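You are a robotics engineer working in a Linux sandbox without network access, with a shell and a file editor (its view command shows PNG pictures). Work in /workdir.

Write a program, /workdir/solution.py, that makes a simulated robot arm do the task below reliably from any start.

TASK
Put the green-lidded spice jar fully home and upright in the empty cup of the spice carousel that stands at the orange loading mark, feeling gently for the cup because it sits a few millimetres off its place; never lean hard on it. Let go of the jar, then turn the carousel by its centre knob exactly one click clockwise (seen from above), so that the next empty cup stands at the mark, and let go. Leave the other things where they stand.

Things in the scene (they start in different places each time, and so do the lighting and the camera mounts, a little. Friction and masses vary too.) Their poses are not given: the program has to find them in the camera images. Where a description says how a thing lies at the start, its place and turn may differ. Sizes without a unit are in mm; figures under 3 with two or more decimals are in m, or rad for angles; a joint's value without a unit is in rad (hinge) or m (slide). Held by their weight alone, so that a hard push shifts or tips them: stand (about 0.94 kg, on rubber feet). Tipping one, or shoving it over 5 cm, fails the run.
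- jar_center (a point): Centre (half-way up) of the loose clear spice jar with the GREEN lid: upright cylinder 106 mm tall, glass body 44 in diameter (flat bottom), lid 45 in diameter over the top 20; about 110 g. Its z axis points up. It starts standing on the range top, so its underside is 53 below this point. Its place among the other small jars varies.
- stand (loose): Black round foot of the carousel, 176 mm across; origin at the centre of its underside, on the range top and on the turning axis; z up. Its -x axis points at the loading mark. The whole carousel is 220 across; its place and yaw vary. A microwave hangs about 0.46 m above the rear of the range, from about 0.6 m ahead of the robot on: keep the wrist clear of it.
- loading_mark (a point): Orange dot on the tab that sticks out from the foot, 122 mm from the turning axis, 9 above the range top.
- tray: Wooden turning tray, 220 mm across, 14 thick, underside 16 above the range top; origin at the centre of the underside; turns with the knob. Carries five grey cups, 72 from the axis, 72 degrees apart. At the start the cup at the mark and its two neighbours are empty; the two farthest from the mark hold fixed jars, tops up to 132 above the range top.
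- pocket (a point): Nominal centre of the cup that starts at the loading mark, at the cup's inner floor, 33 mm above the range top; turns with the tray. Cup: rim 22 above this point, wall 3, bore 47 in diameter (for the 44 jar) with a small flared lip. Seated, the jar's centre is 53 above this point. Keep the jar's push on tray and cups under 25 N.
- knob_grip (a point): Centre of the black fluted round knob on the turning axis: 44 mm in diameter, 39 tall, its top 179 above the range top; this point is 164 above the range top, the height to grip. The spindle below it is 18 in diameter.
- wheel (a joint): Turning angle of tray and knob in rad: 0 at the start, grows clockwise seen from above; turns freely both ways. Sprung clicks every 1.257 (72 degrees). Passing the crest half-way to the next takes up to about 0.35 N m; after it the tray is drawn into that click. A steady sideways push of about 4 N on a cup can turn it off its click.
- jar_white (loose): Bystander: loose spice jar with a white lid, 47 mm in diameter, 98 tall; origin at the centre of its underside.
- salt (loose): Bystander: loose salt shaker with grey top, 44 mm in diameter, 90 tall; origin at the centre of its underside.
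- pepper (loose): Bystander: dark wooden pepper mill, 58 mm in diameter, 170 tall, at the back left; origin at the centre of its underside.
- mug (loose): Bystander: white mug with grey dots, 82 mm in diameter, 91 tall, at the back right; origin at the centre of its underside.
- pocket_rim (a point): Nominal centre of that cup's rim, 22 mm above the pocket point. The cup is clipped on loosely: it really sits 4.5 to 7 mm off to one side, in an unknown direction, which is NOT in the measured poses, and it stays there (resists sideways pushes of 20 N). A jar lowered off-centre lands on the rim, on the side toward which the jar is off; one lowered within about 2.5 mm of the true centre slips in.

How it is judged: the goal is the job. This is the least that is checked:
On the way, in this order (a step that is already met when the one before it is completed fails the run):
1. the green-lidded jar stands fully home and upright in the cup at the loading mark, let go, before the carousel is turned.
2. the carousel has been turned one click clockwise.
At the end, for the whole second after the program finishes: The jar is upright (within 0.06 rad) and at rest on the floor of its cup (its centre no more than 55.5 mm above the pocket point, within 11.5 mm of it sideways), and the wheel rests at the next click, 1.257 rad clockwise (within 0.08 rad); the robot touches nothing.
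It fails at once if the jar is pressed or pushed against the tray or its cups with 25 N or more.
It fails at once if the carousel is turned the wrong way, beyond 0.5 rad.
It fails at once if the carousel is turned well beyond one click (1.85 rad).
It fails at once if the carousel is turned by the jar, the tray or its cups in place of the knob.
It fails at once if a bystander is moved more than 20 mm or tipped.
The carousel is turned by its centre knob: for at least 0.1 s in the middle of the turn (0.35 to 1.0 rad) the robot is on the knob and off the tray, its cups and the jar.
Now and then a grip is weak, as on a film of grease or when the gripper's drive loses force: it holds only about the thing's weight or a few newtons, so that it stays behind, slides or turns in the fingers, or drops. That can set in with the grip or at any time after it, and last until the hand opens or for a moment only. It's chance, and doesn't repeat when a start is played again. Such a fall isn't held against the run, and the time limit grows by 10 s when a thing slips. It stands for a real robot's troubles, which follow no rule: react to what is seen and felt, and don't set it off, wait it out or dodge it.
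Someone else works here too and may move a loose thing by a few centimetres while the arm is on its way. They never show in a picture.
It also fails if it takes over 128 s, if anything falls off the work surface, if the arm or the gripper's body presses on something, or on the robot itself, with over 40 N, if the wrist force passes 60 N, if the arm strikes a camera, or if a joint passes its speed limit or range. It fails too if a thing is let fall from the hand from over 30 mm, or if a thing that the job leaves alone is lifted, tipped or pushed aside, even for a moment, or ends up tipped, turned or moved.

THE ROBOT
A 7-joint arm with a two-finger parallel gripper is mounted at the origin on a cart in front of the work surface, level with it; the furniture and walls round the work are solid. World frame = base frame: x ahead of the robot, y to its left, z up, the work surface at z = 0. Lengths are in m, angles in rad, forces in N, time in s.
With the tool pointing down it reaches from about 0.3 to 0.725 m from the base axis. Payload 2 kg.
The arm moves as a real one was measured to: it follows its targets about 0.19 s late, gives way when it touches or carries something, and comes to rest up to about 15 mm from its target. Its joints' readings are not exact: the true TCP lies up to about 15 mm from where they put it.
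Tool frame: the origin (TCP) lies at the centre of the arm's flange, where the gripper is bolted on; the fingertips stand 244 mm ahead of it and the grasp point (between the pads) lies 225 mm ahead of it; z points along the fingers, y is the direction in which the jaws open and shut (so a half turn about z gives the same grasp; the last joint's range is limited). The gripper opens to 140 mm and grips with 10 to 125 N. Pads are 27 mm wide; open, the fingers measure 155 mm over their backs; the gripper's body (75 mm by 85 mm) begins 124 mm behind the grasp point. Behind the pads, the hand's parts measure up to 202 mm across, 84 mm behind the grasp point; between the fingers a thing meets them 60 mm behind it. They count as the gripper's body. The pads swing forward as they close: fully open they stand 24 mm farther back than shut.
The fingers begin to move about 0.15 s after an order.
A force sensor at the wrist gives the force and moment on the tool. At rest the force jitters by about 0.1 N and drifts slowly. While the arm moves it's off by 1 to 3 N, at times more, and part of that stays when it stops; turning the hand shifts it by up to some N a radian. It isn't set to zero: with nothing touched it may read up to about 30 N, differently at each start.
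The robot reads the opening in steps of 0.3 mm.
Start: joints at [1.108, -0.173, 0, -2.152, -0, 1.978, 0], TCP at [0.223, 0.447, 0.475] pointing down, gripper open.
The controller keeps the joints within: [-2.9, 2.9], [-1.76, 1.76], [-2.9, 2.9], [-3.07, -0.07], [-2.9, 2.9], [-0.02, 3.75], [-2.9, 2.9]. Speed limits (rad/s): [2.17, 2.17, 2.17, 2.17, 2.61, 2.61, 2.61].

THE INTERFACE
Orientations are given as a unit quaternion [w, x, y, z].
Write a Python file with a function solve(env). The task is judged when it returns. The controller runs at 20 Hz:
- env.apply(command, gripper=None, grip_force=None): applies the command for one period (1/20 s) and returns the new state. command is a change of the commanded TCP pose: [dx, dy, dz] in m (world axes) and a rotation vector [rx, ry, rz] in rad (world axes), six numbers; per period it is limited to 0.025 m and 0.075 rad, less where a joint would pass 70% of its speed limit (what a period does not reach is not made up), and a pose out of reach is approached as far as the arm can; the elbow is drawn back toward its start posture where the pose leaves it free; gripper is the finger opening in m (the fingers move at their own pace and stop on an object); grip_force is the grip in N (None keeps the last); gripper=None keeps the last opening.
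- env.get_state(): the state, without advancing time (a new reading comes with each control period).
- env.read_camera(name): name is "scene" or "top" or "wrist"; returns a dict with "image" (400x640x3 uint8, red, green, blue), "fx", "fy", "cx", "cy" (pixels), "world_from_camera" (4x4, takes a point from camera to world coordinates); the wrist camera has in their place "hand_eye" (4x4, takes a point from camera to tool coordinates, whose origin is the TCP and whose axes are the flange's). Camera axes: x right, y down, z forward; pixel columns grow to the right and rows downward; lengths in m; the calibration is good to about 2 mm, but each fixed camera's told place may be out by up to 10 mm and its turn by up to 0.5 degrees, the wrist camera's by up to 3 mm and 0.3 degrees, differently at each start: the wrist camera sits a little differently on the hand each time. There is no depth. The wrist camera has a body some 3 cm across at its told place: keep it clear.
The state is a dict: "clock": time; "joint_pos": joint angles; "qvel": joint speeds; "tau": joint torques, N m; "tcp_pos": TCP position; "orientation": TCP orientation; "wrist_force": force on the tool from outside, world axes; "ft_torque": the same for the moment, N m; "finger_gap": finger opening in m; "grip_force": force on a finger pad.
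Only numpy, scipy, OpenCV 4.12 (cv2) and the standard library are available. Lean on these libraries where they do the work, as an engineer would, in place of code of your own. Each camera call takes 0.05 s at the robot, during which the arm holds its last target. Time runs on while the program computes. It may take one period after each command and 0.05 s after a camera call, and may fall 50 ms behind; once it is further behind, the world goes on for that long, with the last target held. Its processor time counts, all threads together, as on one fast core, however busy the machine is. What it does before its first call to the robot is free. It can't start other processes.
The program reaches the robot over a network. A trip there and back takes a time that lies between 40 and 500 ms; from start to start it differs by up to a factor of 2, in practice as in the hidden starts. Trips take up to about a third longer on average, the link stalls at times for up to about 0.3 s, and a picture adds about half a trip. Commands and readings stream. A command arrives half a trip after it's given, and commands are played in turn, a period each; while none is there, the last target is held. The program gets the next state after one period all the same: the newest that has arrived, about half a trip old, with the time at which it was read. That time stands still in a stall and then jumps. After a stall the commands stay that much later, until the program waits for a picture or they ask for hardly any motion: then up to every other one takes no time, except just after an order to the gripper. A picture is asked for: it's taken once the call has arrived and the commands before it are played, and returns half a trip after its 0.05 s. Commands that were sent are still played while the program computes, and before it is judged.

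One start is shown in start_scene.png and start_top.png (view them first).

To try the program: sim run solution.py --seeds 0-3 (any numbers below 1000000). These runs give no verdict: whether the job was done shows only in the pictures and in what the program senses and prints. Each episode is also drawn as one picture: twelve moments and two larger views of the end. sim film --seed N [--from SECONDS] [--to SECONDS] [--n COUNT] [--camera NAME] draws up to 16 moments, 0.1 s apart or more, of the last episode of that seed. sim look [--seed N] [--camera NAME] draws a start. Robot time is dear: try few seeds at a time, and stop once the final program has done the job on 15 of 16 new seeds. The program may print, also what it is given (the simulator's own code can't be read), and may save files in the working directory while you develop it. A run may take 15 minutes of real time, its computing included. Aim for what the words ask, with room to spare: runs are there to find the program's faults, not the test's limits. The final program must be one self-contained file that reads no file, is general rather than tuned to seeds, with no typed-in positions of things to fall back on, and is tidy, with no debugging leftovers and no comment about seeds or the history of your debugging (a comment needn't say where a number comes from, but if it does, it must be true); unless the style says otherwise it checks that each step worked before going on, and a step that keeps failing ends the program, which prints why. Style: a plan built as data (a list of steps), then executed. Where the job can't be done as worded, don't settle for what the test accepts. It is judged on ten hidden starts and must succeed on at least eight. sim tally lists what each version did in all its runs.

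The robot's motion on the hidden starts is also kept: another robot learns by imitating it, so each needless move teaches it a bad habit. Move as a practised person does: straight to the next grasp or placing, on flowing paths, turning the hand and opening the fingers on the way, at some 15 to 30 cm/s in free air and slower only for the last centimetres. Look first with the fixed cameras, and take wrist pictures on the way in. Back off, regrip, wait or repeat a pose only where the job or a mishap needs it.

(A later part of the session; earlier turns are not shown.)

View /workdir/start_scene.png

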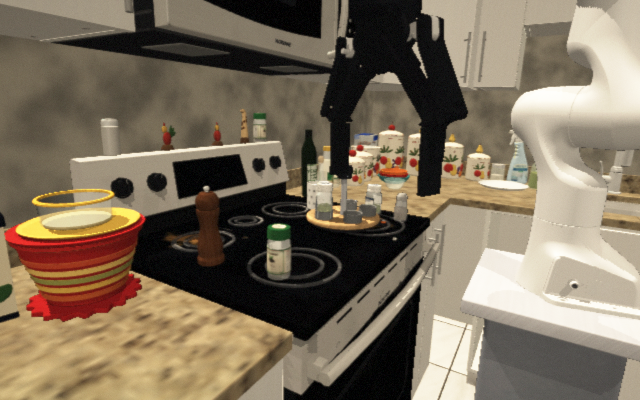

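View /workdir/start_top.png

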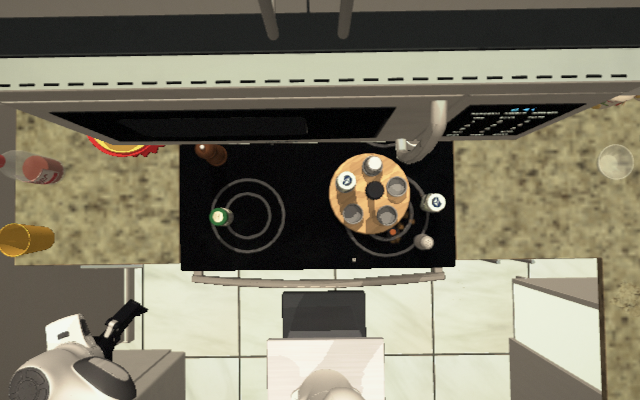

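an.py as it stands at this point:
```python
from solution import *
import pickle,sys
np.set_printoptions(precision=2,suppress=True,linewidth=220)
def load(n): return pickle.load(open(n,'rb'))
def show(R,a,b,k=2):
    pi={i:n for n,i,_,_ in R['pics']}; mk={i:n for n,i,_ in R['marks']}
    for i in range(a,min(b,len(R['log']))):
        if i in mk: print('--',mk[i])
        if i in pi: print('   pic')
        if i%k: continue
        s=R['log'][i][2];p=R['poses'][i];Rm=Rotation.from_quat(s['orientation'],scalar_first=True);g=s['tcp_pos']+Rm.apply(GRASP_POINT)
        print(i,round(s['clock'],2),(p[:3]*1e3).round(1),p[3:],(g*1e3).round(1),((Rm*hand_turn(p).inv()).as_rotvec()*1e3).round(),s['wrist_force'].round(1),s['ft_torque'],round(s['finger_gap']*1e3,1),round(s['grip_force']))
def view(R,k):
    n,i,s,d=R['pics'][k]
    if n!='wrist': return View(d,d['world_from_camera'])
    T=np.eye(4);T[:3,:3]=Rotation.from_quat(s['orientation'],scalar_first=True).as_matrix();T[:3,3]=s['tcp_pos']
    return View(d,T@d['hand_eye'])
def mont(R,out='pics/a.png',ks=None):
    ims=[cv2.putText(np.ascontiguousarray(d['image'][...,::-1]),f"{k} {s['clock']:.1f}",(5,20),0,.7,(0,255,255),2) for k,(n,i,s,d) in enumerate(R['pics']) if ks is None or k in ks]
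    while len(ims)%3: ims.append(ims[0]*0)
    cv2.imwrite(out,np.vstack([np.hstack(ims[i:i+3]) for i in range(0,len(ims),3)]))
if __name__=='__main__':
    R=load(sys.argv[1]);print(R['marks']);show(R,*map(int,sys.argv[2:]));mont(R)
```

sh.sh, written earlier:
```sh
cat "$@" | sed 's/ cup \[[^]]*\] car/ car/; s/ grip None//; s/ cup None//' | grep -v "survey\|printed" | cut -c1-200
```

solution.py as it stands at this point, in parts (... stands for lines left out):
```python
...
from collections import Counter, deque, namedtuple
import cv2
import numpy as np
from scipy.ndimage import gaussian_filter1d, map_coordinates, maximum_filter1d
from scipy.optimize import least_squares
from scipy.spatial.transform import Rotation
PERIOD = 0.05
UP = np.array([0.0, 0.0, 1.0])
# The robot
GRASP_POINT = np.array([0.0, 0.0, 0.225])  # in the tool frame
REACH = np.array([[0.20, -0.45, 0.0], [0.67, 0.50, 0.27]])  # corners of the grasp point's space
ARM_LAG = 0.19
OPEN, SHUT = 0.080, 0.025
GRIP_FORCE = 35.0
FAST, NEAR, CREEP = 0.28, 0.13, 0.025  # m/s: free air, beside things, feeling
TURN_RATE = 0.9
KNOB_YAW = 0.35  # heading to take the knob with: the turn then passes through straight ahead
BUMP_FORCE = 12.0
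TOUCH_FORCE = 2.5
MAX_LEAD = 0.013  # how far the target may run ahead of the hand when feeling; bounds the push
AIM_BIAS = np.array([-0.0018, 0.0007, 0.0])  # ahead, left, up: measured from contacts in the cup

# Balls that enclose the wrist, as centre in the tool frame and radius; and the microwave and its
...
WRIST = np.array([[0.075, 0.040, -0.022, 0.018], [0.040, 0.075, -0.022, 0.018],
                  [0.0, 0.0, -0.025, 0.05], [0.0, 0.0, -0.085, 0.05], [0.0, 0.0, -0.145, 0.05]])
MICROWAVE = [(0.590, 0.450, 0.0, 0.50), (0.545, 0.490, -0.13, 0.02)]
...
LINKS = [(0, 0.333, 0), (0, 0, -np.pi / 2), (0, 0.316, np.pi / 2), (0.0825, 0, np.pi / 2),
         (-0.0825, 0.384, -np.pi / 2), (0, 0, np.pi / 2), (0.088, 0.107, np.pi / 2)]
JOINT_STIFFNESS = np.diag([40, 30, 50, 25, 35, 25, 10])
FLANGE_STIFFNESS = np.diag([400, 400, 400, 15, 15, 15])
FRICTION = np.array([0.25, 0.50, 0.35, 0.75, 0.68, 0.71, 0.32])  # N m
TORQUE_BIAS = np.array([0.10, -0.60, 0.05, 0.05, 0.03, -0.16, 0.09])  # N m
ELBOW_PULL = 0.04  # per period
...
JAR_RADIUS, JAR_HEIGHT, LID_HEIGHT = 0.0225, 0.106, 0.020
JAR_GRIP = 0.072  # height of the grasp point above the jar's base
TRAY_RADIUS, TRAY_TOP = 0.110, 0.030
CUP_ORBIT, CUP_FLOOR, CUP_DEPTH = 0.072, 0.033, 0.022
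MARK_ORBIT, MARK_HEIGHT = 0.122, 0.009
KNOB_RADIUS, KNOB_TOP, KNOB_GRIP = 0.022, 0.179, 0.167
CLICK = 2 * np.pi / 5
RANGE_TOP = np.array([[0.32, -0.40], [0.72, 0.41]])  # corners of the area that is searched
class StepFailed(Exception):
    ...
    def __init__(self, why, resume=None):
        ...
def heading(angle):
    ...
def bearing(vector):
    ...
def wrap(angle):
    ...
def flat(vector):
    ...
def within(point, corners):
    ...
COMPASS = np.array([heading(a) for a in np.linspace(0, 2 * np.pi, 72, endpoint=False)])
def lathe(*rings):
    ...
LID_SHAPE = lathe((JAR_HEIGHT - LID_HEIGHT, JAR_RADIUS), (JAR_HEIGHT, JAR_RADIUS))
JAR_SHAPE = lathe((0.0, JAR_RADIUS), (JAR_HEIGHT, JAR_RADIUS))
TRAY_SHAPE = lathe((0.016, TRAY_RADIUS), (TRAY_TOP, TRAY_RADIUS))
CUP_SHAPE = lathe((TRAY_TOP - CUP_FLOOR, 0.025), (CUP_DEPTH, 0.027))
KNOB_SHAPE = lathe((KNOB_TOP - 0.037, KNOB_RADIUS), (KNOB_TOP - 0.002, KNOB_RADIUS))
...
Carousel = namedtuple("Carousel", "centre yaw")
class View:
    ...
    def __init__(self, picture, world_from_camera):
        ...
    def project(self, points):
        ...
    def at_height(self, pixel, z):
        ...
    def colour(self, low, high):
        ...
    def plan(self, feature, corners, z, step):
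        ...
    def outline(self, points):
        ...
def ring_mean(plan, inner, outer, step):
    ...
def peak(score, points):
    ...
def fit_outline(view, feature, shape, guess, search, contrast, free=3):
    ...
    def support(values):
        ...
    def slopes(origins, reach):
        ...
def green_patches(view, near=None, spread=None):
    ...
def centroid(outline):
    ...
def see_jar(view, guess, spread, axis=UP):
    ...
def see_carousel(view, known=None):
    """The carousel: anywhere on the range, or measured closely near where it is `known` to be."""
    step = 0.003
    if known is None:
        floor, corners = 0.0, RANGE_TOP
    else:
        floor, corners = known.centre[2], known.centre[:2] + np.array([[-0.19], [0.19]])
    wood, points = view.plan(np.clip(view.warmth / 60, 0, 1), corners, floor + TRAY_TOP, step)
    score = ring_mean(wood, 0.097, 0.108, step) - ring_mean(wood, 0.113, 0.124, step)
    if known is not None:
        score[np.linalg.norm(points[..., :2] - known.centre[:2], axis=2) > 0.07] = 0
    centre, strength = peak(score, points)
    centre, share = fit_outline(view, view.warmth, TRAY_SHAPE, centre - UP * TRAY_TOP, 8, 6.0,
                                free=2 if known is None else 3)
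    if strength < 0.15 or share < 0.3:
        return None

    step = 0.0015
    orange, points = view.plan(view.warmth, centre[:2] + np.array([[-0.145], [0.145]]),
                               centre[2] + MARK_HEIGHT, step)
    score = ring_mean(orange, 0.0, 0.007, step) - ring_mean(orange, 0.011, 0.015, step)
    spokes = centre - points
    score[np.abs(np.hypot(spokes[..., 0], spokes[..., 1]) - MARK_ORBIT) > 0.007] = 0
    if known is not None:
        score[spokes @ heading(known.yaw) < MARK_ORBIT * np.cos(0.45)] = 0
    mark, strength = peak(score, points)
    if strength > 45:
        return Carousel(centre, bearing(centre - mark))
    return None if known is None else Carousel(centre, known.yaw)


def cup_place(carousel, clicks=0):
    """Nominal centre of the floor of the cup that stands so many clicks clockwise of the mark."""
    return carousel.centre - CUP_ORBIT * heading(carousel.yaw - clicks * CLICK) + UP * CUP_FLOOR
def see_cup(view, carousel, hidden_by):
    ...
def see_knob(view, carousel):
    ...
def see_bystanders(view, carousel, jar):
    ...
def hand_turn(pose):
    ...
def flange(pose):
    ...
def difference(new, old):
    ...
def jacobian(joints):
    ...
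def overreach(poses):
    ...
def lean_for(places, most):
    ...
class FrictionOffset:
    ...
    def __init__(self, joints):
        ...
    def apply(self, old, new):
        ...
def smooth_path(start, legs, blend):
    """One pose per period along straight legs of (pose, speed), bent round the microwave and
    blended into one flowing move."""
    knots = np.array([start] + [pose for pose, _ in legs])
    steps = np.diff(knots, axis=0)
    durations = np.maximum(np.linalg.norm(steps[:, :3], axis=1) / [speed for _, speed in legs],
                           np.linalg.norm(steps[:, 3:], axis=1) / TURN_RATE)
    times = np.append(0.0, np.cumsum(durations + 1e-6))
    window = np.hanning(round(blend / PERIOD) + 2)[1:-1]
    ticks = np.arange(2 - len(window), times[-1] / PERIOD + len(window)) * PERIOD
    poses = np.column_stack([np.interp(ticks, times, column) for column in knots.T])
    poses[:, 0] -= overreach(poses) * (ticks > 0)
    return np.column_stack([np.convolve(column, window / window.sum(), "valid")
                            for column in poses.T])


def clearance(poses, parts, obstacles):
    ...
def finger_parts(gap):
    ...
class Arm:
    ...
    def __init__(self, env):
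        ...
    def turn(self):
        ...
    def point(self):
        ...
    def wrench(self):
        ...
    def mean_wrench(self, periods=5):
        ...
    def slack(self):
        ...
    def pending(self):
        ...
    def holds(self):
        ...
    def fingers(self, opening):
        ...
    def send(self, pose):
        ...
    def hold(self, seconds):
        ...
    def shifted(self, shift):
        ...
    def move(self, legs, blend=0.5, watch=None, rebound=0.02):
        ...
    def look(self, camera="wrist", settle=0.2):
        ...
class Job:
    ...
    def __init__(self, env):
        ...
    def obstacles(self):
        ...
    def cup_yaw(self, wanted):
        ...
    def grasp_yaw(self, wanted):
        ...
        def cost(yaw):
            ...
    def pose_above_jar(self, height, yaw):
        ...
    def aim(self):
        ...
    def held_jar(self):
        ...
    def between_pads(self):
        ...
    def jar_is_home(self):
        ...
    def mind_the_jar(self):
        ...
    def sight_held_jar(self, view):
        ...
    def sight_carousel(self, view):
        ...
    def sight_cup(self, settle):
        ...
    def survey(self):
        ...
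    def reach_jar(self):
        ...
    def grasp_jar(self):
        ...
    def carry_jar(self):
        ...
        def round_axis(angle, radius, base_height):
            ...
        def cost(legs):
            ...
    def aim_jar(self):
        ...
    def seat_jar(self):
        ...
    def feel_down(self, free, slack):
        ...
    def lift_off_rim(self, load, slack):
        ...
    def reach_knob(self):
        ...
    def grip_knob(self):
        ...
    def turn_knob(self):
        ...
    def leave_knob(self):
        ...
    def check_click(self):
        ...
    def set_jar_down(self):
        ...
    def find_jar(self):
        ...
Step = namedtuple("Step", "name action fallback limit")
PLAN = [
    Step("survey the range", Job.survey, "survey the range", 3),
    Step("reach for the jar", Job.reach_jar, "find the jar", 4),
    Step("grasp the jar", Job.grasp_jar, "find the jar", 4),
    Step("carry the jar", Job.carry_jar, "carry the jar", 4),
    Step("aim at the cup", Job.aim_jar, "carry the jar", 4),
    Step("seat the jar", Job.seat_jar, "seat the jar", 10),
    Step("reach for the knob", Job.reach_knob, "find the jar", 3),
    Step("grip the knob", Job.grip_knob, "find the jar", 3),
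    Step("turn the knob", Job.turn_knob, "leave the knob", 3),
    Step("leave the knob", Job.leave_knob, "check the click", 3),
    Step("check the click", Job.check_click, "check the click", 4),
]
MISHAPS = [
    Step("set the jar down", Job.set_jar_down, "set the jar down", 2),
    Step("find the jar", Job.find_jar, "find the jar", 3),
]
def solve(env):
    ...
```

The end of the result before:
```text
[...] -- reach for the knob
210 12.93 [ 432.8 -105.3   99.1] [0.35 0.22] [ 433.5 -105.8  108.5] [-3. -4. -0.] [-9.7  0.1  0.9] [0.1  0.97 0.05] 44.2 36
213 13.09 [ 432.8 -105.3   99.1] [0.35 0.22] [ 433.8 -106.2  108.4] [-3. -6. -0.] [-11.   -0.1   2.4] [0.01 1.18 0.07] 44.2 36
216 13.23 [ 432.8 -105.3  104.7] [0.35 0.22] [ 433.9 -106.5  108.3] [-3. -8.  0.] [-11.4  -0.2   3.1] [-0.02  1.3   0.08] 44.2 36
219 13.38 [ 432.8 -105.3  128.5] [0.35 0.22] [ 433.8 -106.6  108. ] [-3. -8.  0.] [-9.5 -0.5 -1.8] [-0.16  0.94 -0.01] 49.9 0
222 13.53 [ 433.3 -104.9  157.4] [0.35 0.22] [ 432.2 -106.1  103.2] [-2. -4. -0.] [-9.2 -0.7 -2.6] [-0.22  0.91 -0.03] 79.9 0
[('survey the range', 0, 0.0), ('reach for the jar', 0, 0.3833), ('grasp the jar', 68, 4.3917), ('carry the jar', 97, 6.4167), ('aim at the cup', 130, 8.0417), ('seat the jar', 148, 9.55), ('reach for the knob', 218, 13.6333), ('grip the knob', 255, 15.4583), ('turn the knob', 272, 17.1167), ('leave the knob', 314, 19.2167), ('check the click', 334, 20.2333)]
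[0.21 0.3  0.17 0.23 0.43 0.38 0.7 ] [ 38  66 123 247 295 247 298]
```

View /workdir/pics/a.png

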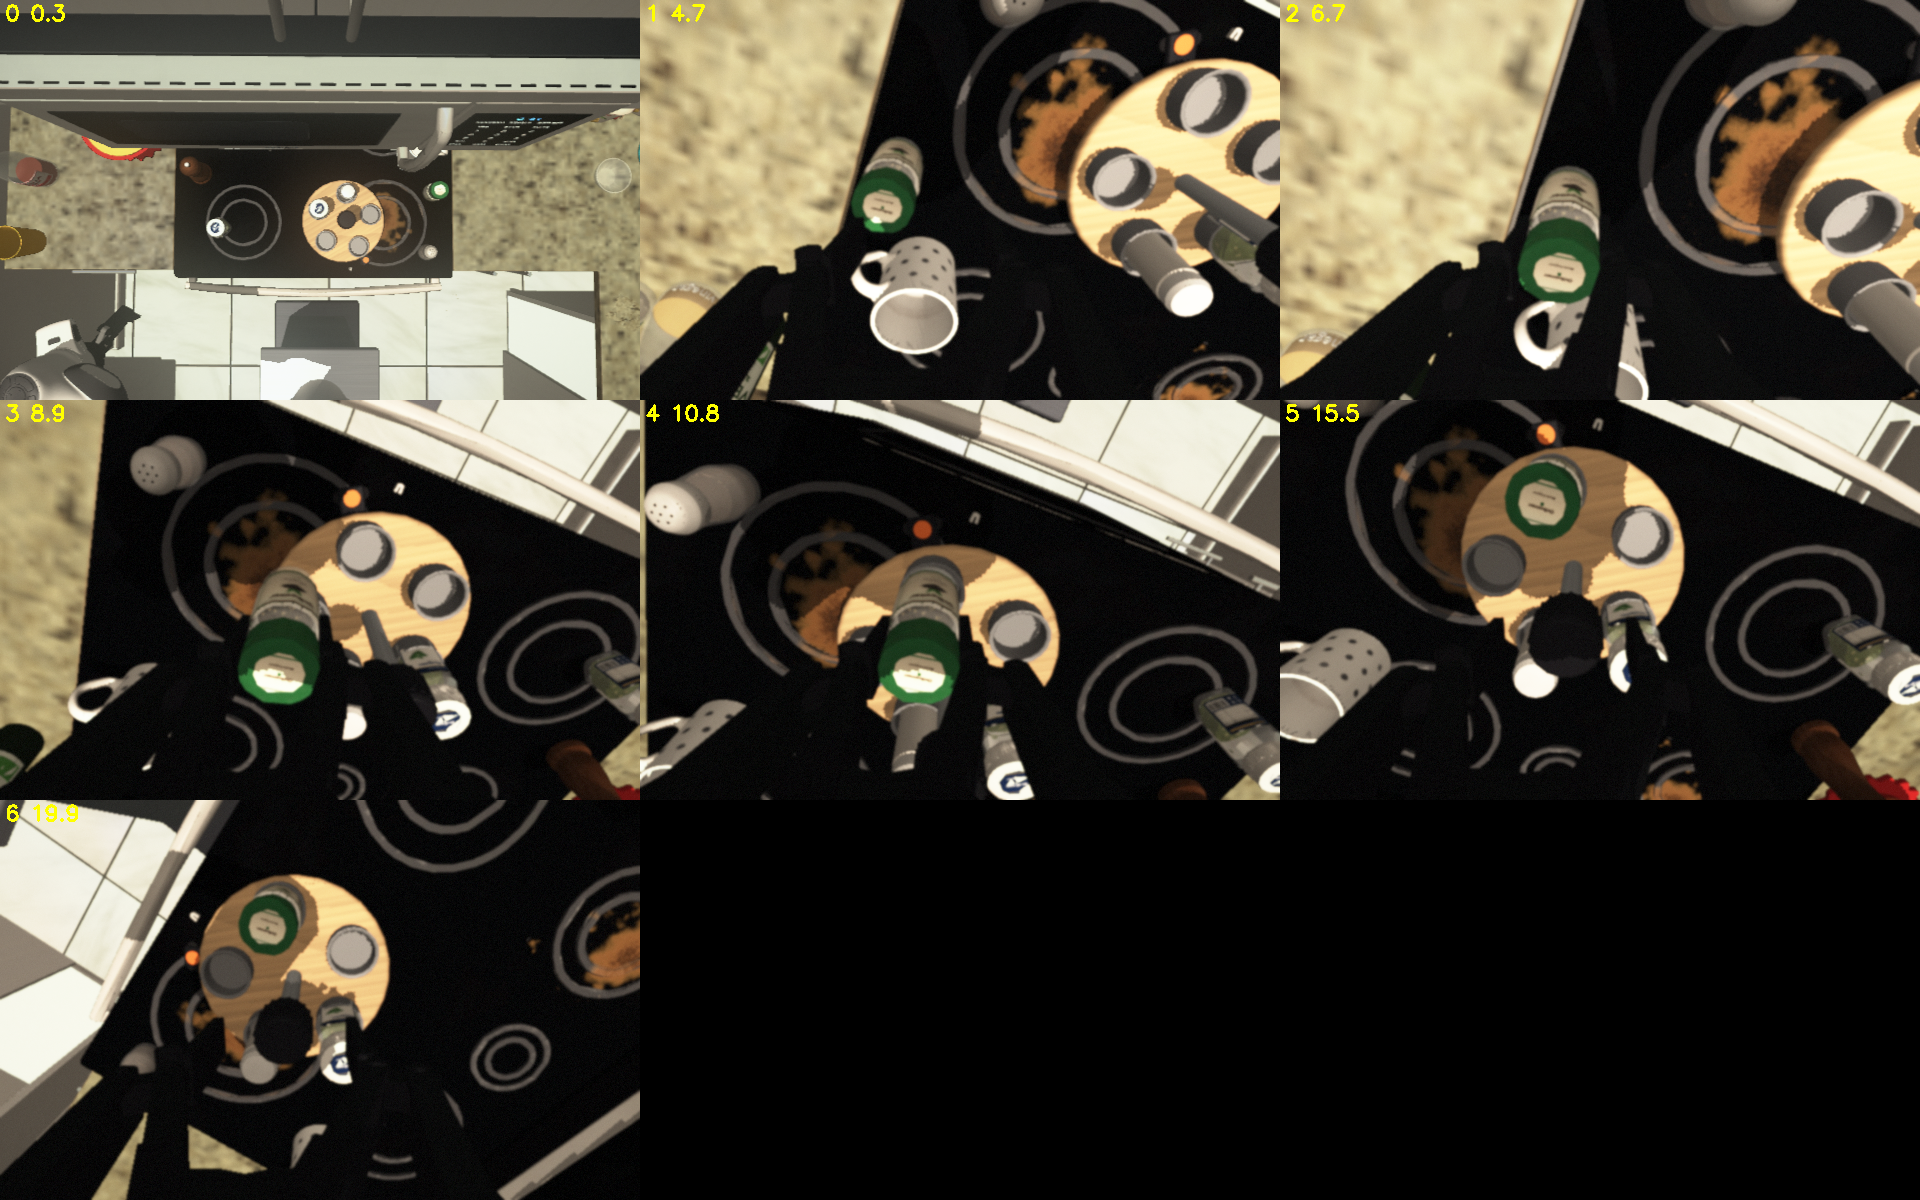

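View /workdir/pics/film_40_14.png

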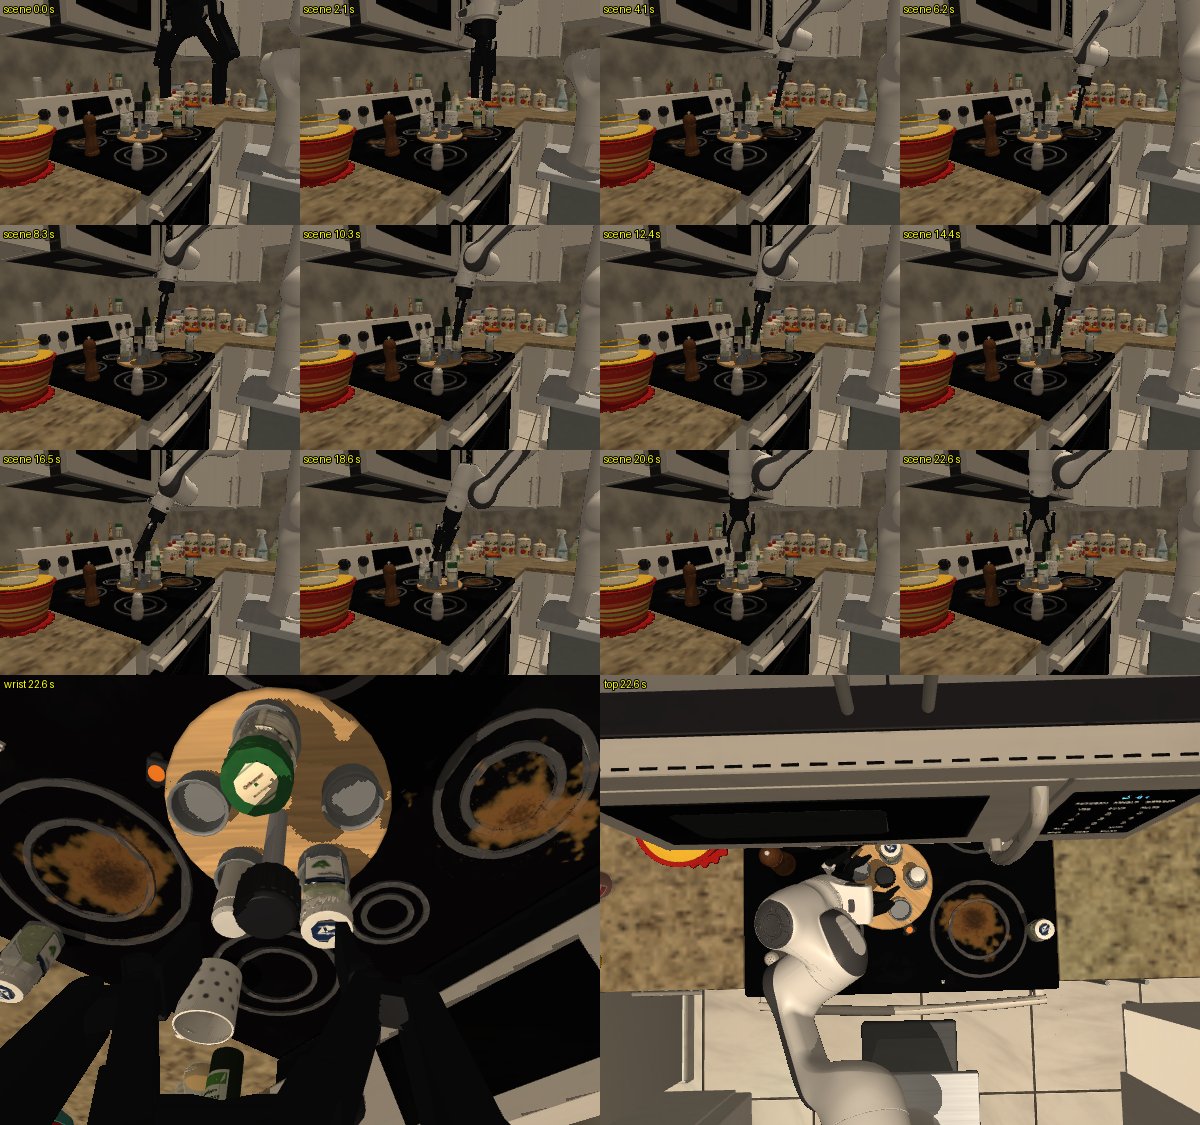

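```bash
cd /workdir && python - <<'E'
from an import *
R=load('data/r_4479534385294.pkl')
for i in range(276,322):
    s=R['log'][i][2];print(i,round(s['clock'],2),R['poses'][i][3].round(2),np.array(s['joint_pos'])[4:],np.array(s['qvel'])[4:],s['ft_torque'],s['wrist_force'].round(1),np.array(s['tau'])[6].round(2))
E
cat > t17.py <<'E'
from an import *
import glob
np.set_printoptions(precision=1,suppress=True,linewidth=220)
def RT(s): return Rotation.from_quat(s['orientation'],scalar_first=True)
def G(s): return s['tcp_pos']+RT(s).apply(GRASP_POINT)
rows=[]
for f in sorted(glob.glob('old/r_[234]*')+glob.glob('data/r_*')):
    R=load(f);ms=R['marks'];names=[m[0] for m in ms]
    if 'reach for the knob' not in names or 'find the jar' in names: continue
    car=see_carousel(view(R,0));ax=RT(R['pics'][2][2]).inv().apply(UP)
    s=R['pics'][1][2];j1=see_jar(view(R,1),G(s)-UP*.15,.1);j2=see_jar(view(R,2),j1,.05)
    car=car._replace(centre=car.centre+[0,0,j1[2]]);o=[];cs=[]
    for k in (3,4):
        s=R['pics'][k][2];v=view(R,k);car=see_carousel(v,car);j=see_jar(v,G(s)-UP*.072,.05,RT(s).apply(ax));o.append(car.centre[2]);cs.append(see_cup(v,car,JAR_SHAPE+j))
    i=ms[names.index('reach for the knob')][1];e=R['log'][i+4][2]
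    base=G(e)+RT(e).apply(RT(s).inv().apply(j-G(s)));fl=base[2]-CUP_FLOOR
    rows.append(np.array([fl,j1[2]-fl,j2[2]-fl,o[0]-fl,o[1]-fl])*1e3)
    print(f[-9:-4],rows[-1],(base-cs[1])[:2]*1e3 if cs[1] is not None else None)
print(np.mean(rows,0),np.std(rows,0))
E
python t17.py
```

```text
276 17.38 0.31 [ 0.39  2.79 -0.64] [-0.  0.  0.] [-0.42  0.98 -0.1 ] [ 8.2  8.2 -3.3] 0.46
277 17.43 0.29 [ 0.39  2.79 -0.64] [-0.  0. -0.] [-0.4   0.98 -0.1 ] [ 8.4  8.3 -3. ] 0.44
278 17.48 0.25 [ 0.39  2.79 -0.64] [-0.  0. -0.] [-0.42  0.99 -0.11] [ 8.4  8.2 -3.1] 0.47
279 17.52 0.21 [ 0.39  2.79 -0.64] [-0. -0.  0.] [-0.41  0.98 -0.11] [ 8.2  8.3 -3.1] 0.47
280 17.57 0.17 [ 0.39  2.79 -0.64] [ 0. -0. -0.] [-0.43  1.   -0.11] [ 8.3  8.  -3.4] 0.49
281 17.62 0.12 [ 0.39  2.79 -0.64] [-0.  0.  0.] [-0.44  0.99 -0.11] [ 8.2  8.1 -3.3] 0.49
282 17.64 0.08 [ 0.39  2.79 -0.64] [-0.   -0.    0.01] [-0.42  0.98 -0.11] [ 8.5  7.8 -3.2] 0.5
283 17.69 0.03 [ 0.39  2.79 -0.64] [-0.02 -0.    0.04] [-0.35  0.94 -0.05] [ 8.5  8.3 -3.1] 0.56
284 17.77 -0.01 [ 0.38  2.79 -0.63] [-0.11  0.01  0.19] [-0.19  0.98  0.06] [ 7.9  9.4 -3.6] 0.63
285 17.82 -0.06 [ 0.37  2.79 -0.61] [-0.23  0.04  0.41] [-0.12  1.19  0.15] [ 6.6  9.  -2.8] 0.78
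286 17.88 -0.1 [ 0.36  2.79 -0.59] [-0.38  0.09  0.66] [-0.06  1.25  0.2 ] [ 6.3  8.4 -2.5] 0.83
287 17.93 -0.15 [ 0.33  2.8  -0.55] [-0.56  0.14  0.95] [-0.06  1.35  0.21] [ 6.1  8.3 -2.1] 0.83
288 17.98 -0.19 [ 0.3   2.8  -0.49] [-0.74  0.17  1.25] [0.06 1.35 0.21] [ 7.2  8.4 -2.3] 0.83
289 18.02 -0.24 [ 0.27  2.81 -0.44] [-0.87  0.19  1.46] [0.11 1.34 0.19] [ 7.7  7.5 -2.3] 0.75
290 18.07 -0.28 [ 0.22  2.82 -0.36] [-0.98  0.18  1.62] [0.21 1.29 0.16] [ 8.3  7.2 -2.6] 0.59
291 18.12 -0.33 [ 0.16  2.83 -0.26] [-1.06  0.14  1.72] [0.34 1.22 0.14] [ 9.   7.6 -2.2] 0.57
292 18.17 -0.37 [ 0.12  2.84 -0.19] [-1.09  0.11  1.77] [0.43 1.19 0.14] [ 7.8  7.6 -3.6] 0.5
293 18.2 -0.42 [ 0.08  2.84 -0.13] [-1.11  0.08  1.79] [0.51 1.17 0.14] [ 7.7  7.7 -2.8] 0.47
294 18.25 -0.46 [ 0.02  2.84 -0.04] [-1.13  0.03  1.81] [0.6  1.13 0.13] [ 7.3  8.  -3.5] 0.43
295 18.3 -0.51 [-0.03  2.84  0.05] [-1.13 -0.    1.82] [0.6 1.1 0.1] [ 6.8  6.5 -2.9] 0.41
296 18.35 -0.55 [-0.09  2.84  0.14] [-1.12 -0.    1.83] [0.54 1.29 0.03] [ 6.7  6.4 -3.1] 0.39
297 18.43 -0.6 [-0.18  2.84  0.29] [-1.11 -0.09  1.83] [ 0.58  1.02 -0.01] [ 8.1  6.  -3.5] 0.37
298 18.48 -0.64 [-0.24  2.83  0.39] [-1.08 -0.16  1.83] [0.57 0.37 0.  ] [12.2  6.5 -7. ] 0.38
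299 18.53 -0.69 [-0.29  2.82  0.48] [-1.02 -0.28  1.81] [0.72 0.55 0.03] [10.6  7.2 -5. ] 0.33
300 18.57 -0.73 [-0.33  2.81  0.55] [-0.96 -0.35  1.79] [ 0.7   0.38 -0.02] [10.6  7.8 -6.3] 0.25
301 18.62 -0.77 [-0.38  2.79  0.64] [-0.87 -0.42  1.73] [ 0.8   0.46 -0.06] [11.1  7.5 -5.5] 0.17
302 18.67 -0.81 [-0.41  2.77  0.71] [-0.79 -0.46  1.67] [ 0.83  0.37 -0.1 ] [11.2  6.9 -5.4] 0.16
303 18.72 -0.85 [-0.45  2.75  0.79] [-0.69 -0.49  1.6 ] [ 1.01  0.46 -0.12] [10.5  7.6 -5.2] 0.02
304 18.77 -0.87 [-0.48  2.72  0.88] [-0.57 -0.5   1.45] [ 1.1   0.52 -0.2 ] [10.4  8.5 -6. ] -0.31
305 18.83 -0.89 [-0.51  2.69  0.96] [-0.44 -0.48  1.29] [ 1.27  0.55 -0.16] [ 9.9  8.1 -5.6] -0.05
306 18.88 -0.9 [-0.53  2.66  1.02] [-0.39 -0.51  1.25] [ 1.32  0.43 -0.15] [10.6  7.9 -6.7] -0.07
307 18.93 -0.9 [-0.55  2.64  1.07] [-0.35 -0.54  1.22] [ 1.34  0.36 -0.14] [11.5  7.6 -7.4] -0.05
308 18.98 -0.91 [-0.56  2.62  1.13] [-0.3  -0.57  1.18] [ 1.36  0.29 -0.17] [10.1  8.  -6.3] -0.08
309 19.02 -0.91 [-0.58  2.59  1.18] [-0.25 -0.58  1.14] [ 1.41  0.28 -0.17] [ 9.8  8.  -6. ] -0.1
310 19.07 -0.91 [-0.59  2.56  1.24] [-0.2  -0.59  1.09] [ 1.43  0.25 -0.18] [10.7  8.  -7.1] -0.13
311 19.13 -0.91 [-0.6   2.52  1.31] [-0.14 -0.58  0.98] [ 1.46  0.25 -0.2 ] [ 9.3  8.4 -5.7] -0.23
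312 19.18 -0.91 [-0.6   2.5   1.35] [-0.1  -0.56  0.9 ] [ 1.45  0.27 -0.23] [ 9.2  6.5 -5.7] -0.21
313 19.22 -0.91 [-0.61  2.48  1.38] [-0.08 -0.51  0.8 ] [ 1.39  0.32 -0.28] [ 9.2  7.2 -6.7] -0.23
314 19.27 -0.91 [-0.61  2.45  1.42] [-0.05 -0.45  0.67] [ 1.36  0.39 -0.35] [ 9.1  7.  -5.4] -0.27
315 19.33 -0.91 [-0.61  2.43  1.46] [-0.02 -0.33  0.48] [ 1.33  0.55 -0.42] [ 7.5  7.  -5.1] -0.3
316 19.38 -0.91 [-0.61  2.41  1.48] [-0.01 -0.25  0.36] [ 1.32  0.65 -0.45] [ 6.4  6.8 -5. ] -0.27
317 19.43 -0.91 [-0.61  2.4   1.49] [ 0.   -0.16  0.24] [ 1.39  0.79 -0.47] [ 6.1  7.3 -4. ] -0.25
318 19.48 -0.91 [-0.61  2.4   1.5 ] [-0.   -0.1   0.15] [ 1.43  0.89 -0.47] [ 5.9  7.5 -3.7] -0.2
319 19.52 -0.91 [-0.61  2.39  1.51] [-0.   -0.05  0.09] [ 1.45  0.89 -0.46] [ 5.8  7.9 -4.3] -0.2
320 19.55 -0.91 [-0.61  2.39  1.51] [ 0.   -0.03  0.07] [ 1.46  0.9  -0.42] [ 5.8  7.9 -4.1] -0.12
321 19.6 -0.91 [-0.61  2.39  1.51] [-0.   -0.01  0.04] [ 1.49  0.92 -0.4 ] [ 5.8  8.3 -4.4] -0.08
66203 [ 3.5  4.6  2.3  0.  -2.2] [-3.4  0. ]
47119 [  1.1   2.1  -0.2 -13.4  -4.8] [ 0.3 -1.2]
85294 [ 2.8  2.   0.6 -3.8 -1.2] [-1.1  0.1]
86357 [-1.3  4.2  3.7  2.2  1.8] [0.8 0.8]
17251 [ 3.   1.2 -0.4 -2.9 -1.2] [-0.3  0.9]
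75338 [0.3 5.8 5.5 1.5 3.2] [-3.1  3.4]
[ 1.6  3.3  1.9 -2.7 -0.7] [1.7 1.6 2.2 5.2 2.6]
```

```bash
cd /workdir && cat > t18.py <<'E'
from an import *
R=load('data/r_4467140247119.pkl');car=see_carousel(view(R,0));ims=[]
for k in (3,4,5):
    v=view(R,k);car=see_carousel(v,car);print(car.centre*1e3, fit_outline(v,v.warmth,TRAY_SHAPE,car.centre,2,6.0)[1])
    for z in (-.012,-.006,0,.004):
        c=car.centre.copy();c=v.at_height(v.project(c+UP*.03),z+.03)-UP*.03
        print('   ',z,*[np.round(np.array(a)*m,2) for a,m in zip(fit_outline(v,v.warmth,TRAY_SHAPE,c,3,6.0),(1e3,1))])
    im=cv2.resize(np.ascontiguousarray(v.image[...,::-1]),None,fx=3,fy=3,interpolation=cv2.INTER_CUBIC)
    cv2.polylines(im,[np.int32(v.outline(TRAY_SHAPE+car.centre)*3+1)],True,(255,0,0),1)
    u,w=np.int32(v.project(car.centre)*3);u=np.clip(u,400,1520);w=np.clip(w,400,800);ims.append(im[w-400:w+400,u-400:u+400])
cv2.imwrite('pics/b.png',np.hstack(ims[:2]))
E
python t18.py
```

View /workdir/pics/b.png

```text
[501.02 -66.01 -12.47] 0.5416666666666666
    -0.012 [501.02 -66.17 -12.11] 0.54
    -0.006 [500.97 -66.27 -11.87] 0.54
    0 [501.02 -66.07 -12.35] 0.53
    0.004 [500.32 -67.04 -11.31] 0.35
[504.21 -66.66  -3.71] 0.5416666666666666
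    -0.012 [504.22 -66.6   -3.86] 0.53
    -0.006 [504.22 -66.69  -3.7 ] 0.53
    0 [504.23 -66.68  -3.88] 0.57
    0.004 [503.93 -66.52  -2.91] 0.53
[503.87 -68.95  -4.52] 0.6527777777777778
    -0.012 [503.8  -69.    -4.62] 0.64
    -0.006 [503.87 -68.97  -4.46] 0.64
    0 [503.87 -69.02  -4.34] 0.65
    0.004 [503.85 -68.97  -4.51] 0.65
```

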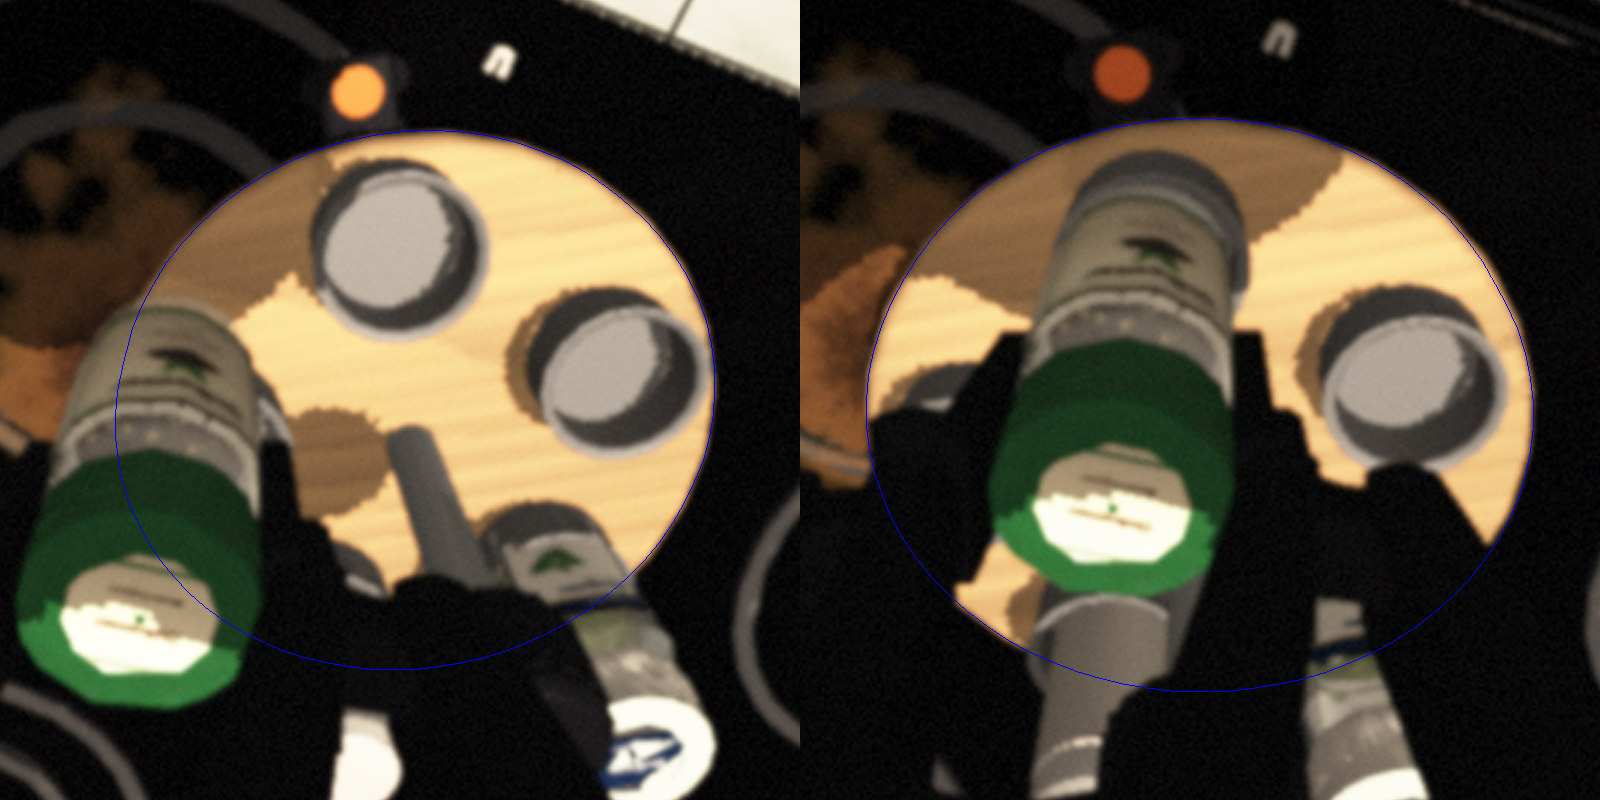

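```bash
cd /workdir && cat > t17.py <<'E'
from an import *
import glob
np.set_printoptions(precision=1,suppress=True,linewidth=220)
def RT(s): return Rotation.from_quat(s['orientation'],scalar_first=True)
def G(s): return s['tcp_pos']+RT(s).apply(GRASP_POINT)
rows=[]
for f in sorted(glob.glob('old/r_[234]*')+glob.glob('data/r_*')):
  try:
    R=load(f);ms=R['marks'];names=[m[0] for m in ms]
    nx=[m for m in ms if 'knob' in m[0] or 'let go' in m[0] or 'release' in m[0]]
    if not nx or 'find the jar' in names: print(f,'skip',names);continue
    car=see_carousel(view(R,0));ax=RT(R['pics'][2][2]).inv().apply(UP)
    s=R['pics'][1][2];j1=see_jar(view(R,1),G(s)-UP*.15,.1);j2=see_jar(view(R,2),j1,.05)
    car=car._replace(centre=car.centre+[0,0,j1[2]]);o=[];cs=[]
    for k in (3,4):
        s=R['pics'][k][2];v=view(R,k);car=see_carousel(v,car);j=see_jar(v,G(s)-UP*.072,.05,RT(s).apply(ax));o.append(car.centre[2]);cs.append(see_cup(v,car,JAR_SHAPE+j))
    i=nx[0][1];e=R['log'][i][2]
    base=G(e)+RT(e).apply(RT(s).inv().apply(j-G(s)));fl=base[2]-CUP_FLOOR
    z=(j2[2]+o[1])/2;c2=car._replace(centre=v.at_height(v.project(car.centre+UP*.03),z+.03)-UP*.03);cf=see_cup(v,c2,JAR_SHAPE+j)
    Rz=Rotation.from_euler('z',-bearing(RT(s).apply([1,0,0])))
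    rows.append(np.array([fl,j1[2]-fl,j2[2]-fl,o[0]-fl,o[1]-fl,*Rz.apply(base-cs[1])[:2],*Rz.apply(base-cf)[:2]])*1e3)
    print(f[-9:-4],rows[-1])
  except Exception as e: print(f,repr(e))
print(np.mean(rows,0),np.std(rows,0))
E
python t17.py | cut -c1-200
```

```text
66203 [ 3.5  4.5  2.3 -0.  -2.2 -3.2  1.3 -2.6  1. ]
47119 [  1.2   2.   -0.3 -13.5  -4.9  -0.4  -0.6   0.4  -0.6]
85294 [ 2.9  1.9  0.6 -3.9 -1.3 -1.1  0.6 -0.8  0.6]
86357 [0.2 2.6 2.2 0.6 0.3 0.9 0.4 1.1 0.3]
17005 [ 3.5  4.2  1.  -0.6 -0.8 -3.  -0.4 -2.8 -0.5]
37164 [ 2.3  1.7  0.2  0.1 -1.7 -3.7 -1.5 -3.3 -1.5]
68906 [ 3.  -0.1  0.3 -4.5 -0.7 -2.   1.4 -2.   1.4]
old/r_2728724336562.pkl TypeError("unsupported operand type(s) for +: 'float' and 'NoneType'")
old/r_2736368423112.pkl skip ['survey the range', 'reach for the jar', 'grasp the jar', 'carry the jar', 'seat the jar', 'take the knob', 'find the jar', 'find the jar', 'find the jar']
old/r_2739607849204.pkl TypeError("unsupported operand type(s) for +: 'float' and 'NoneType'")
98717 [ 1.3  1.7  0.5 -0.4 -2.9 -2.6  0.8 -2.1  0.7]
79762 [ 1.6  1.6  0.2 -1.5 -2.  -3.6  1.3 -3.2  1.3]
13426 [ 2.7  2.1  0.7 -3.4 -1.9  3.2  0.4  3.7  0.4]
25314 [ 3.8  1.2 -0.7 -0.4 -1.4 -3.9  1.7 -3.7  1.7]
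old/r_3251417740786.pkl skip ['survey the range', 'reach for the jar', 'grasp the jar', 'carry the jar', 'aim at the cup', 'seat the jar', 'take the knob', 'turn the knob', 'find the jar', 'find the j
99764 [ 1.   0.5  1.   0.1  0.6 -2.3  0.1 -2.3  0.1]
36207 [ 2.9  0.4 -0.4 -5.  -2.4 -1.2  0.9 -1.   0.9]
22491 [ 1.4  2.9  0.6  0.  -0.  -2.  -0.6 -2.  -0.5]
04353 [ 4.9 -0.6 -0.6 -2.4 -1.6 -2.8  1.8 -2.7  1.9]
17251 [ 3.   1.1 -0.4 -3.  -1.3  0.2  1.   0.3  1. ]
old/r_3883456242208.pkl skip ['survey the range', 'reach for the jar', 'grasp the jar', 'carry the jar', 'find the jar', 'grasp the jar', 'carry the jar', 'aim at the cup', 'seat the jar', 'reach for 
old/r_3920089721298.pkl skip ['survey the range', 'reach for the jar', 'grasp the jar', 'carry the jar', 'aim at the cup', 'seat the jar', 'set the jar down', 'find the jar', 'grasp the jar', 'carry t
75338 [ 0.4  5.7  5.5  1.5  3.2 -3.9  2.3 -3.6  2.1]
[ 2.3  2.   0.7 -2.1 -1.2 -1.9  0.6 -1.6  0.6] [1.3 1.6 1.4 3.4 1.7 1.9 1.  1.9 0.9]
```

```bash
cd /workdir && python - <<'E'
s=open('solution.py').read()
def rep(a,b):
    global s
    assert s.count(a)==1,(s.count(a),a)
    s=s.replace(a,b)
rep('''        return None

    step = 0.0015
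''','''        return None
    # Part of an outline tells its distance poorly, so the known height is corrected only a little.
    height = np.clip(centre[2], floor - 0.004, floor + 0.004) + TRAY_TOP
    centre = view.at_height(view.project(centre + UP * TRAY_TOP), height) - UP * TRAY_TOP

    step = 0.0015
''')
rep("TURN_RATE = 0.9\n","TURN_RATE = 1.1  # rad/s for an upright hand; leaning, the wrist's joints have farther to go\n")
rep('''                           np.linalg.norm(steps[:, 3:], axis=1) / TURN_RATE)''','''                           np.linalg.norm(steps[:, 3:], axis=1) / TURN_RATE / (1 - knots[1:, 4]))''')
open('solution.py','w').write(s)
E
mv data/r_* old/; sed -i 's/\[-0.005,0.004,0\]/[0.005,-0.003,0]/' injC.txt; cat solution.py wrap.txt injC.txt > devC.py && sim run devC.py --seeds 14,21 > outC.txt 2>&1; sh sh.sh outC.txt
```

```text
seed 14: ran (27.52 s, 0.33 s of it while the program computed)
  peaks (forces smoothed over 0.04 s; joint_speed as a share of its limit): {'wrist_N': 7.33, 'joint_speed': 0.56}
      [0.4-4.4] reach for the jar: jar [528.4, -230.0, 4.8] car ([602.8, 46.7, 4.8], 0.44) pt [522.8, -210.4, 150.8]
      [4.4-6.4] grasp the jar: jar [528.4, -230.0, 4.8] car ([602.8, 46.7, 4.8], 0.44) pt [527.9, -229.0, 75.7] grip [-15.0, 0.5, 70.8]
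      [6.4-8.1] carry the jar: jar [546.8, -111.0, 98.8] car ([602.8, 46.7, 4.8], 0.44) pt [549.4, -110.2, 171.1] grip [-15.0, 0.5, 70.8]
        sight: cup [540.5   5.1  33.8] jar-cup [  4.8 -43.7  64. ] offset 5.2
      [8.1-9.6] aim at the cup: jar [544.5, -28.9, 92.1] car ([610.8, 36.9, 0.8], 0.41) pt [545.7, -27.8, 165.8] grip [-14.5, 0.9, 72.2]
        sight: cup [541.4   7.1  34.2] jar-cup [-0.  -5.8 34.3] offset 5.7
        sight: cup [541.3   7.   34.3] jar-cup [ 9.9 -0.8 23.5] offset 5.4
        felt [-2.5  1.7 -0. ] [-0.62  0.42  5.1   0.08  0.02  0.  ]
      [9.6-14.1] seat the jar: jar [551.3, 6.1, 57.9] car ([611.7, 39.2, 1.3], 0.42) pt [551.6, 7.4, 131.1] grip [-14.6, 0.7, 71.7]
    14.1 s, seat the jar: the jar landed on the rim
        sight: cup [541.6   6.4  35.9] jar-cup [ 3.4  0.3 33.7] offset 5.3
      [14.1-17.6] seat the jar: jar [540.9, 6.6, 35.9] car ([611.9, 38.4, 2.9], 0.42) pt [542.4, 8.0, 109.4] grip [-14.6, 0.8, 72.1]
      [17.6-19.7] reach for the knob: jar [540.9, 6.6, 35.9] car ([611.9, 38.4, 2.9], 0.42) pt [582.7, 28.7, 192.5] grip [-14.6, 0.8, 72.1]
      [19.7-21.3] grip the knob: jar [540.2, 7.3, 38.0] car ([612.7, 39.5, 2.9], 0.42) pt [611.7, 38.8, 170.7] grip [-14.6, 0.8, 72.1]
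      [21.3-24.1] turn the knob: jar [540.2, 7.3, 38.0] car ([612.7, 39.5, 2.9], 0.42) pt [611.3, 42.1, 171.7] grip [-14.6, 0.8, 72.1]
      [24.1-25.1] leave the knob: jar [540.2, 7.3, 38.0] car ([612.7, 39.5, 2.9], 0.42) pt [612.0, 36.3, 178.7] grip [-14.6, 0.8, 72.1]
    done: the jar is home and the carousel has turned 1.27 rad
      [25.1-26.0] check the click: jar [558.4, 97.2, 35.3] car ([613.2, 38.3, 1.3], 0.42) pt [600.4, 56.2, 224.5] grip [-14.6, 0.8, 72.1]
      trip 0.35
       data/r_4811098791464.pkl
seed 21: ran (24.41 s, 0.28 s of it while the program computed)
  peaks (forces smoothed over 0.04 s; joint_speed as a share of its limit): {'wrist_N': 8.97, 'joint_speed': 0.49}
      [0.3-3.0] reach for the jar: jar [488.6, 255.3, 4.3] car ([580.7, -73.0, 4.3], -0.5) pt [486.9, 262.8, 147.6]
      [3.0-4.8] grasp the jar: jar [488.6, 255.3, 4.3] car ([580.7, -73.0, 4.3], -0.5) pt [490.7, 256.3, 78.6] grip [-16.6, 0.7, 72.6]
      [4.8-6.7] carry the jar: jar [532.3, 64.5, 96.5] car ([580.7, -73.0, 4.3], -0.5) pt [536.2, 65.2, 170.8] grip [-16.6, 0.7, 72.6]
        sight: cup [522.2 -51.   35.3] jar-cup [19.  64.8 64.8] offset 5.0
      [6.7-8.3] aim at the cup: jar [532.6, -30.7, 83.8] car ([581.9, -82.2, 2.3], -0.51) pt [536.7, -30.5, 157.5] grip [-16.8, 0.4, 71.8]
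        sight: cup [520.1 -51.5  35.6] jar-cup [ 5.3  1.6 31.6] offset 4.7
        sight: cup [519.3 -52.2  35.4] jar-cup [ 8.7 -1.7 23.5] offset 4.5
        felt [-2.9  0.6 -0. ] [-1.1   0.03  5.92 -0.02  0.09  0.  ]
      [8.3-12.2] seat the jar: jar [527.9, -53.9, 58.8] car ([579.2, -83.5, 2.4], -0.5) pt [530.3, -53.9, 133.4] grip [-16.6, 0.4, 72.7]
    12.2 s, seat the jar: the jar landed on the rim
        sight: cup [519.5 -52.7  36.9] jar-cup [ 1.7 -2.3 33.4] offset 4.6
      [12.2-15.2] seat the jar: jar [517.0, -52.2, 37.4] car ([579.4, -84.1, 3.9], -0.5) pt [520.9, -52.3, 111.7] grip [-16.6, 0.5, 72.5]
      [15.2-17.5] reach for the knob: jar [517.0, -52.2, 37.4] car ([579.4, -84.1, 3.9], -0.5) pt [559.6, -89.5, 194.9] grip [-16.6, 0.5, 72.5]
      [17.5-18.8] grip the knob: jar [518.9, -54.7, 33.6] car ([579.2, -86.4, 0.8], -0.5) pt [579.8, -83.0, 171.7] grip [-16.6, 0.5, 72.5]
      [18.8-21.3] turn the knob: jar [518.9, -54.7, 33.6] car ([579.2, -86.4, 0.8], -0.5) pt [580.5, -82.2, 172.9] grip [-16.6, 0.5, 72.5]
      [21.3-22.3] leave the knob: jar [518.9, -54.7, 33.6] car ([579.2, -86.4, 0.8], -0.5) pt [580.4, -84.8, 186.9] grip [-16.6, 0.5, 72.5]
    done: the jar is home and the carousel has turned 1.27 rad
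      [22.3-23.0] check the click: jar [588.1, -16.9, 32.6] car ([578.7, -82.8, -0.7], -0.5) pt [564.9, -64.3, 222.4] grip [-16.6, 0.5, 72.5]
      trip 0.3
       data/r_4803278925057.pkl
seed 14 drawn, picture: /workdir/pics/film_42_14.png
seed 21 drawn, picture: /workdir/pics/film_42_21.png
2 run
```

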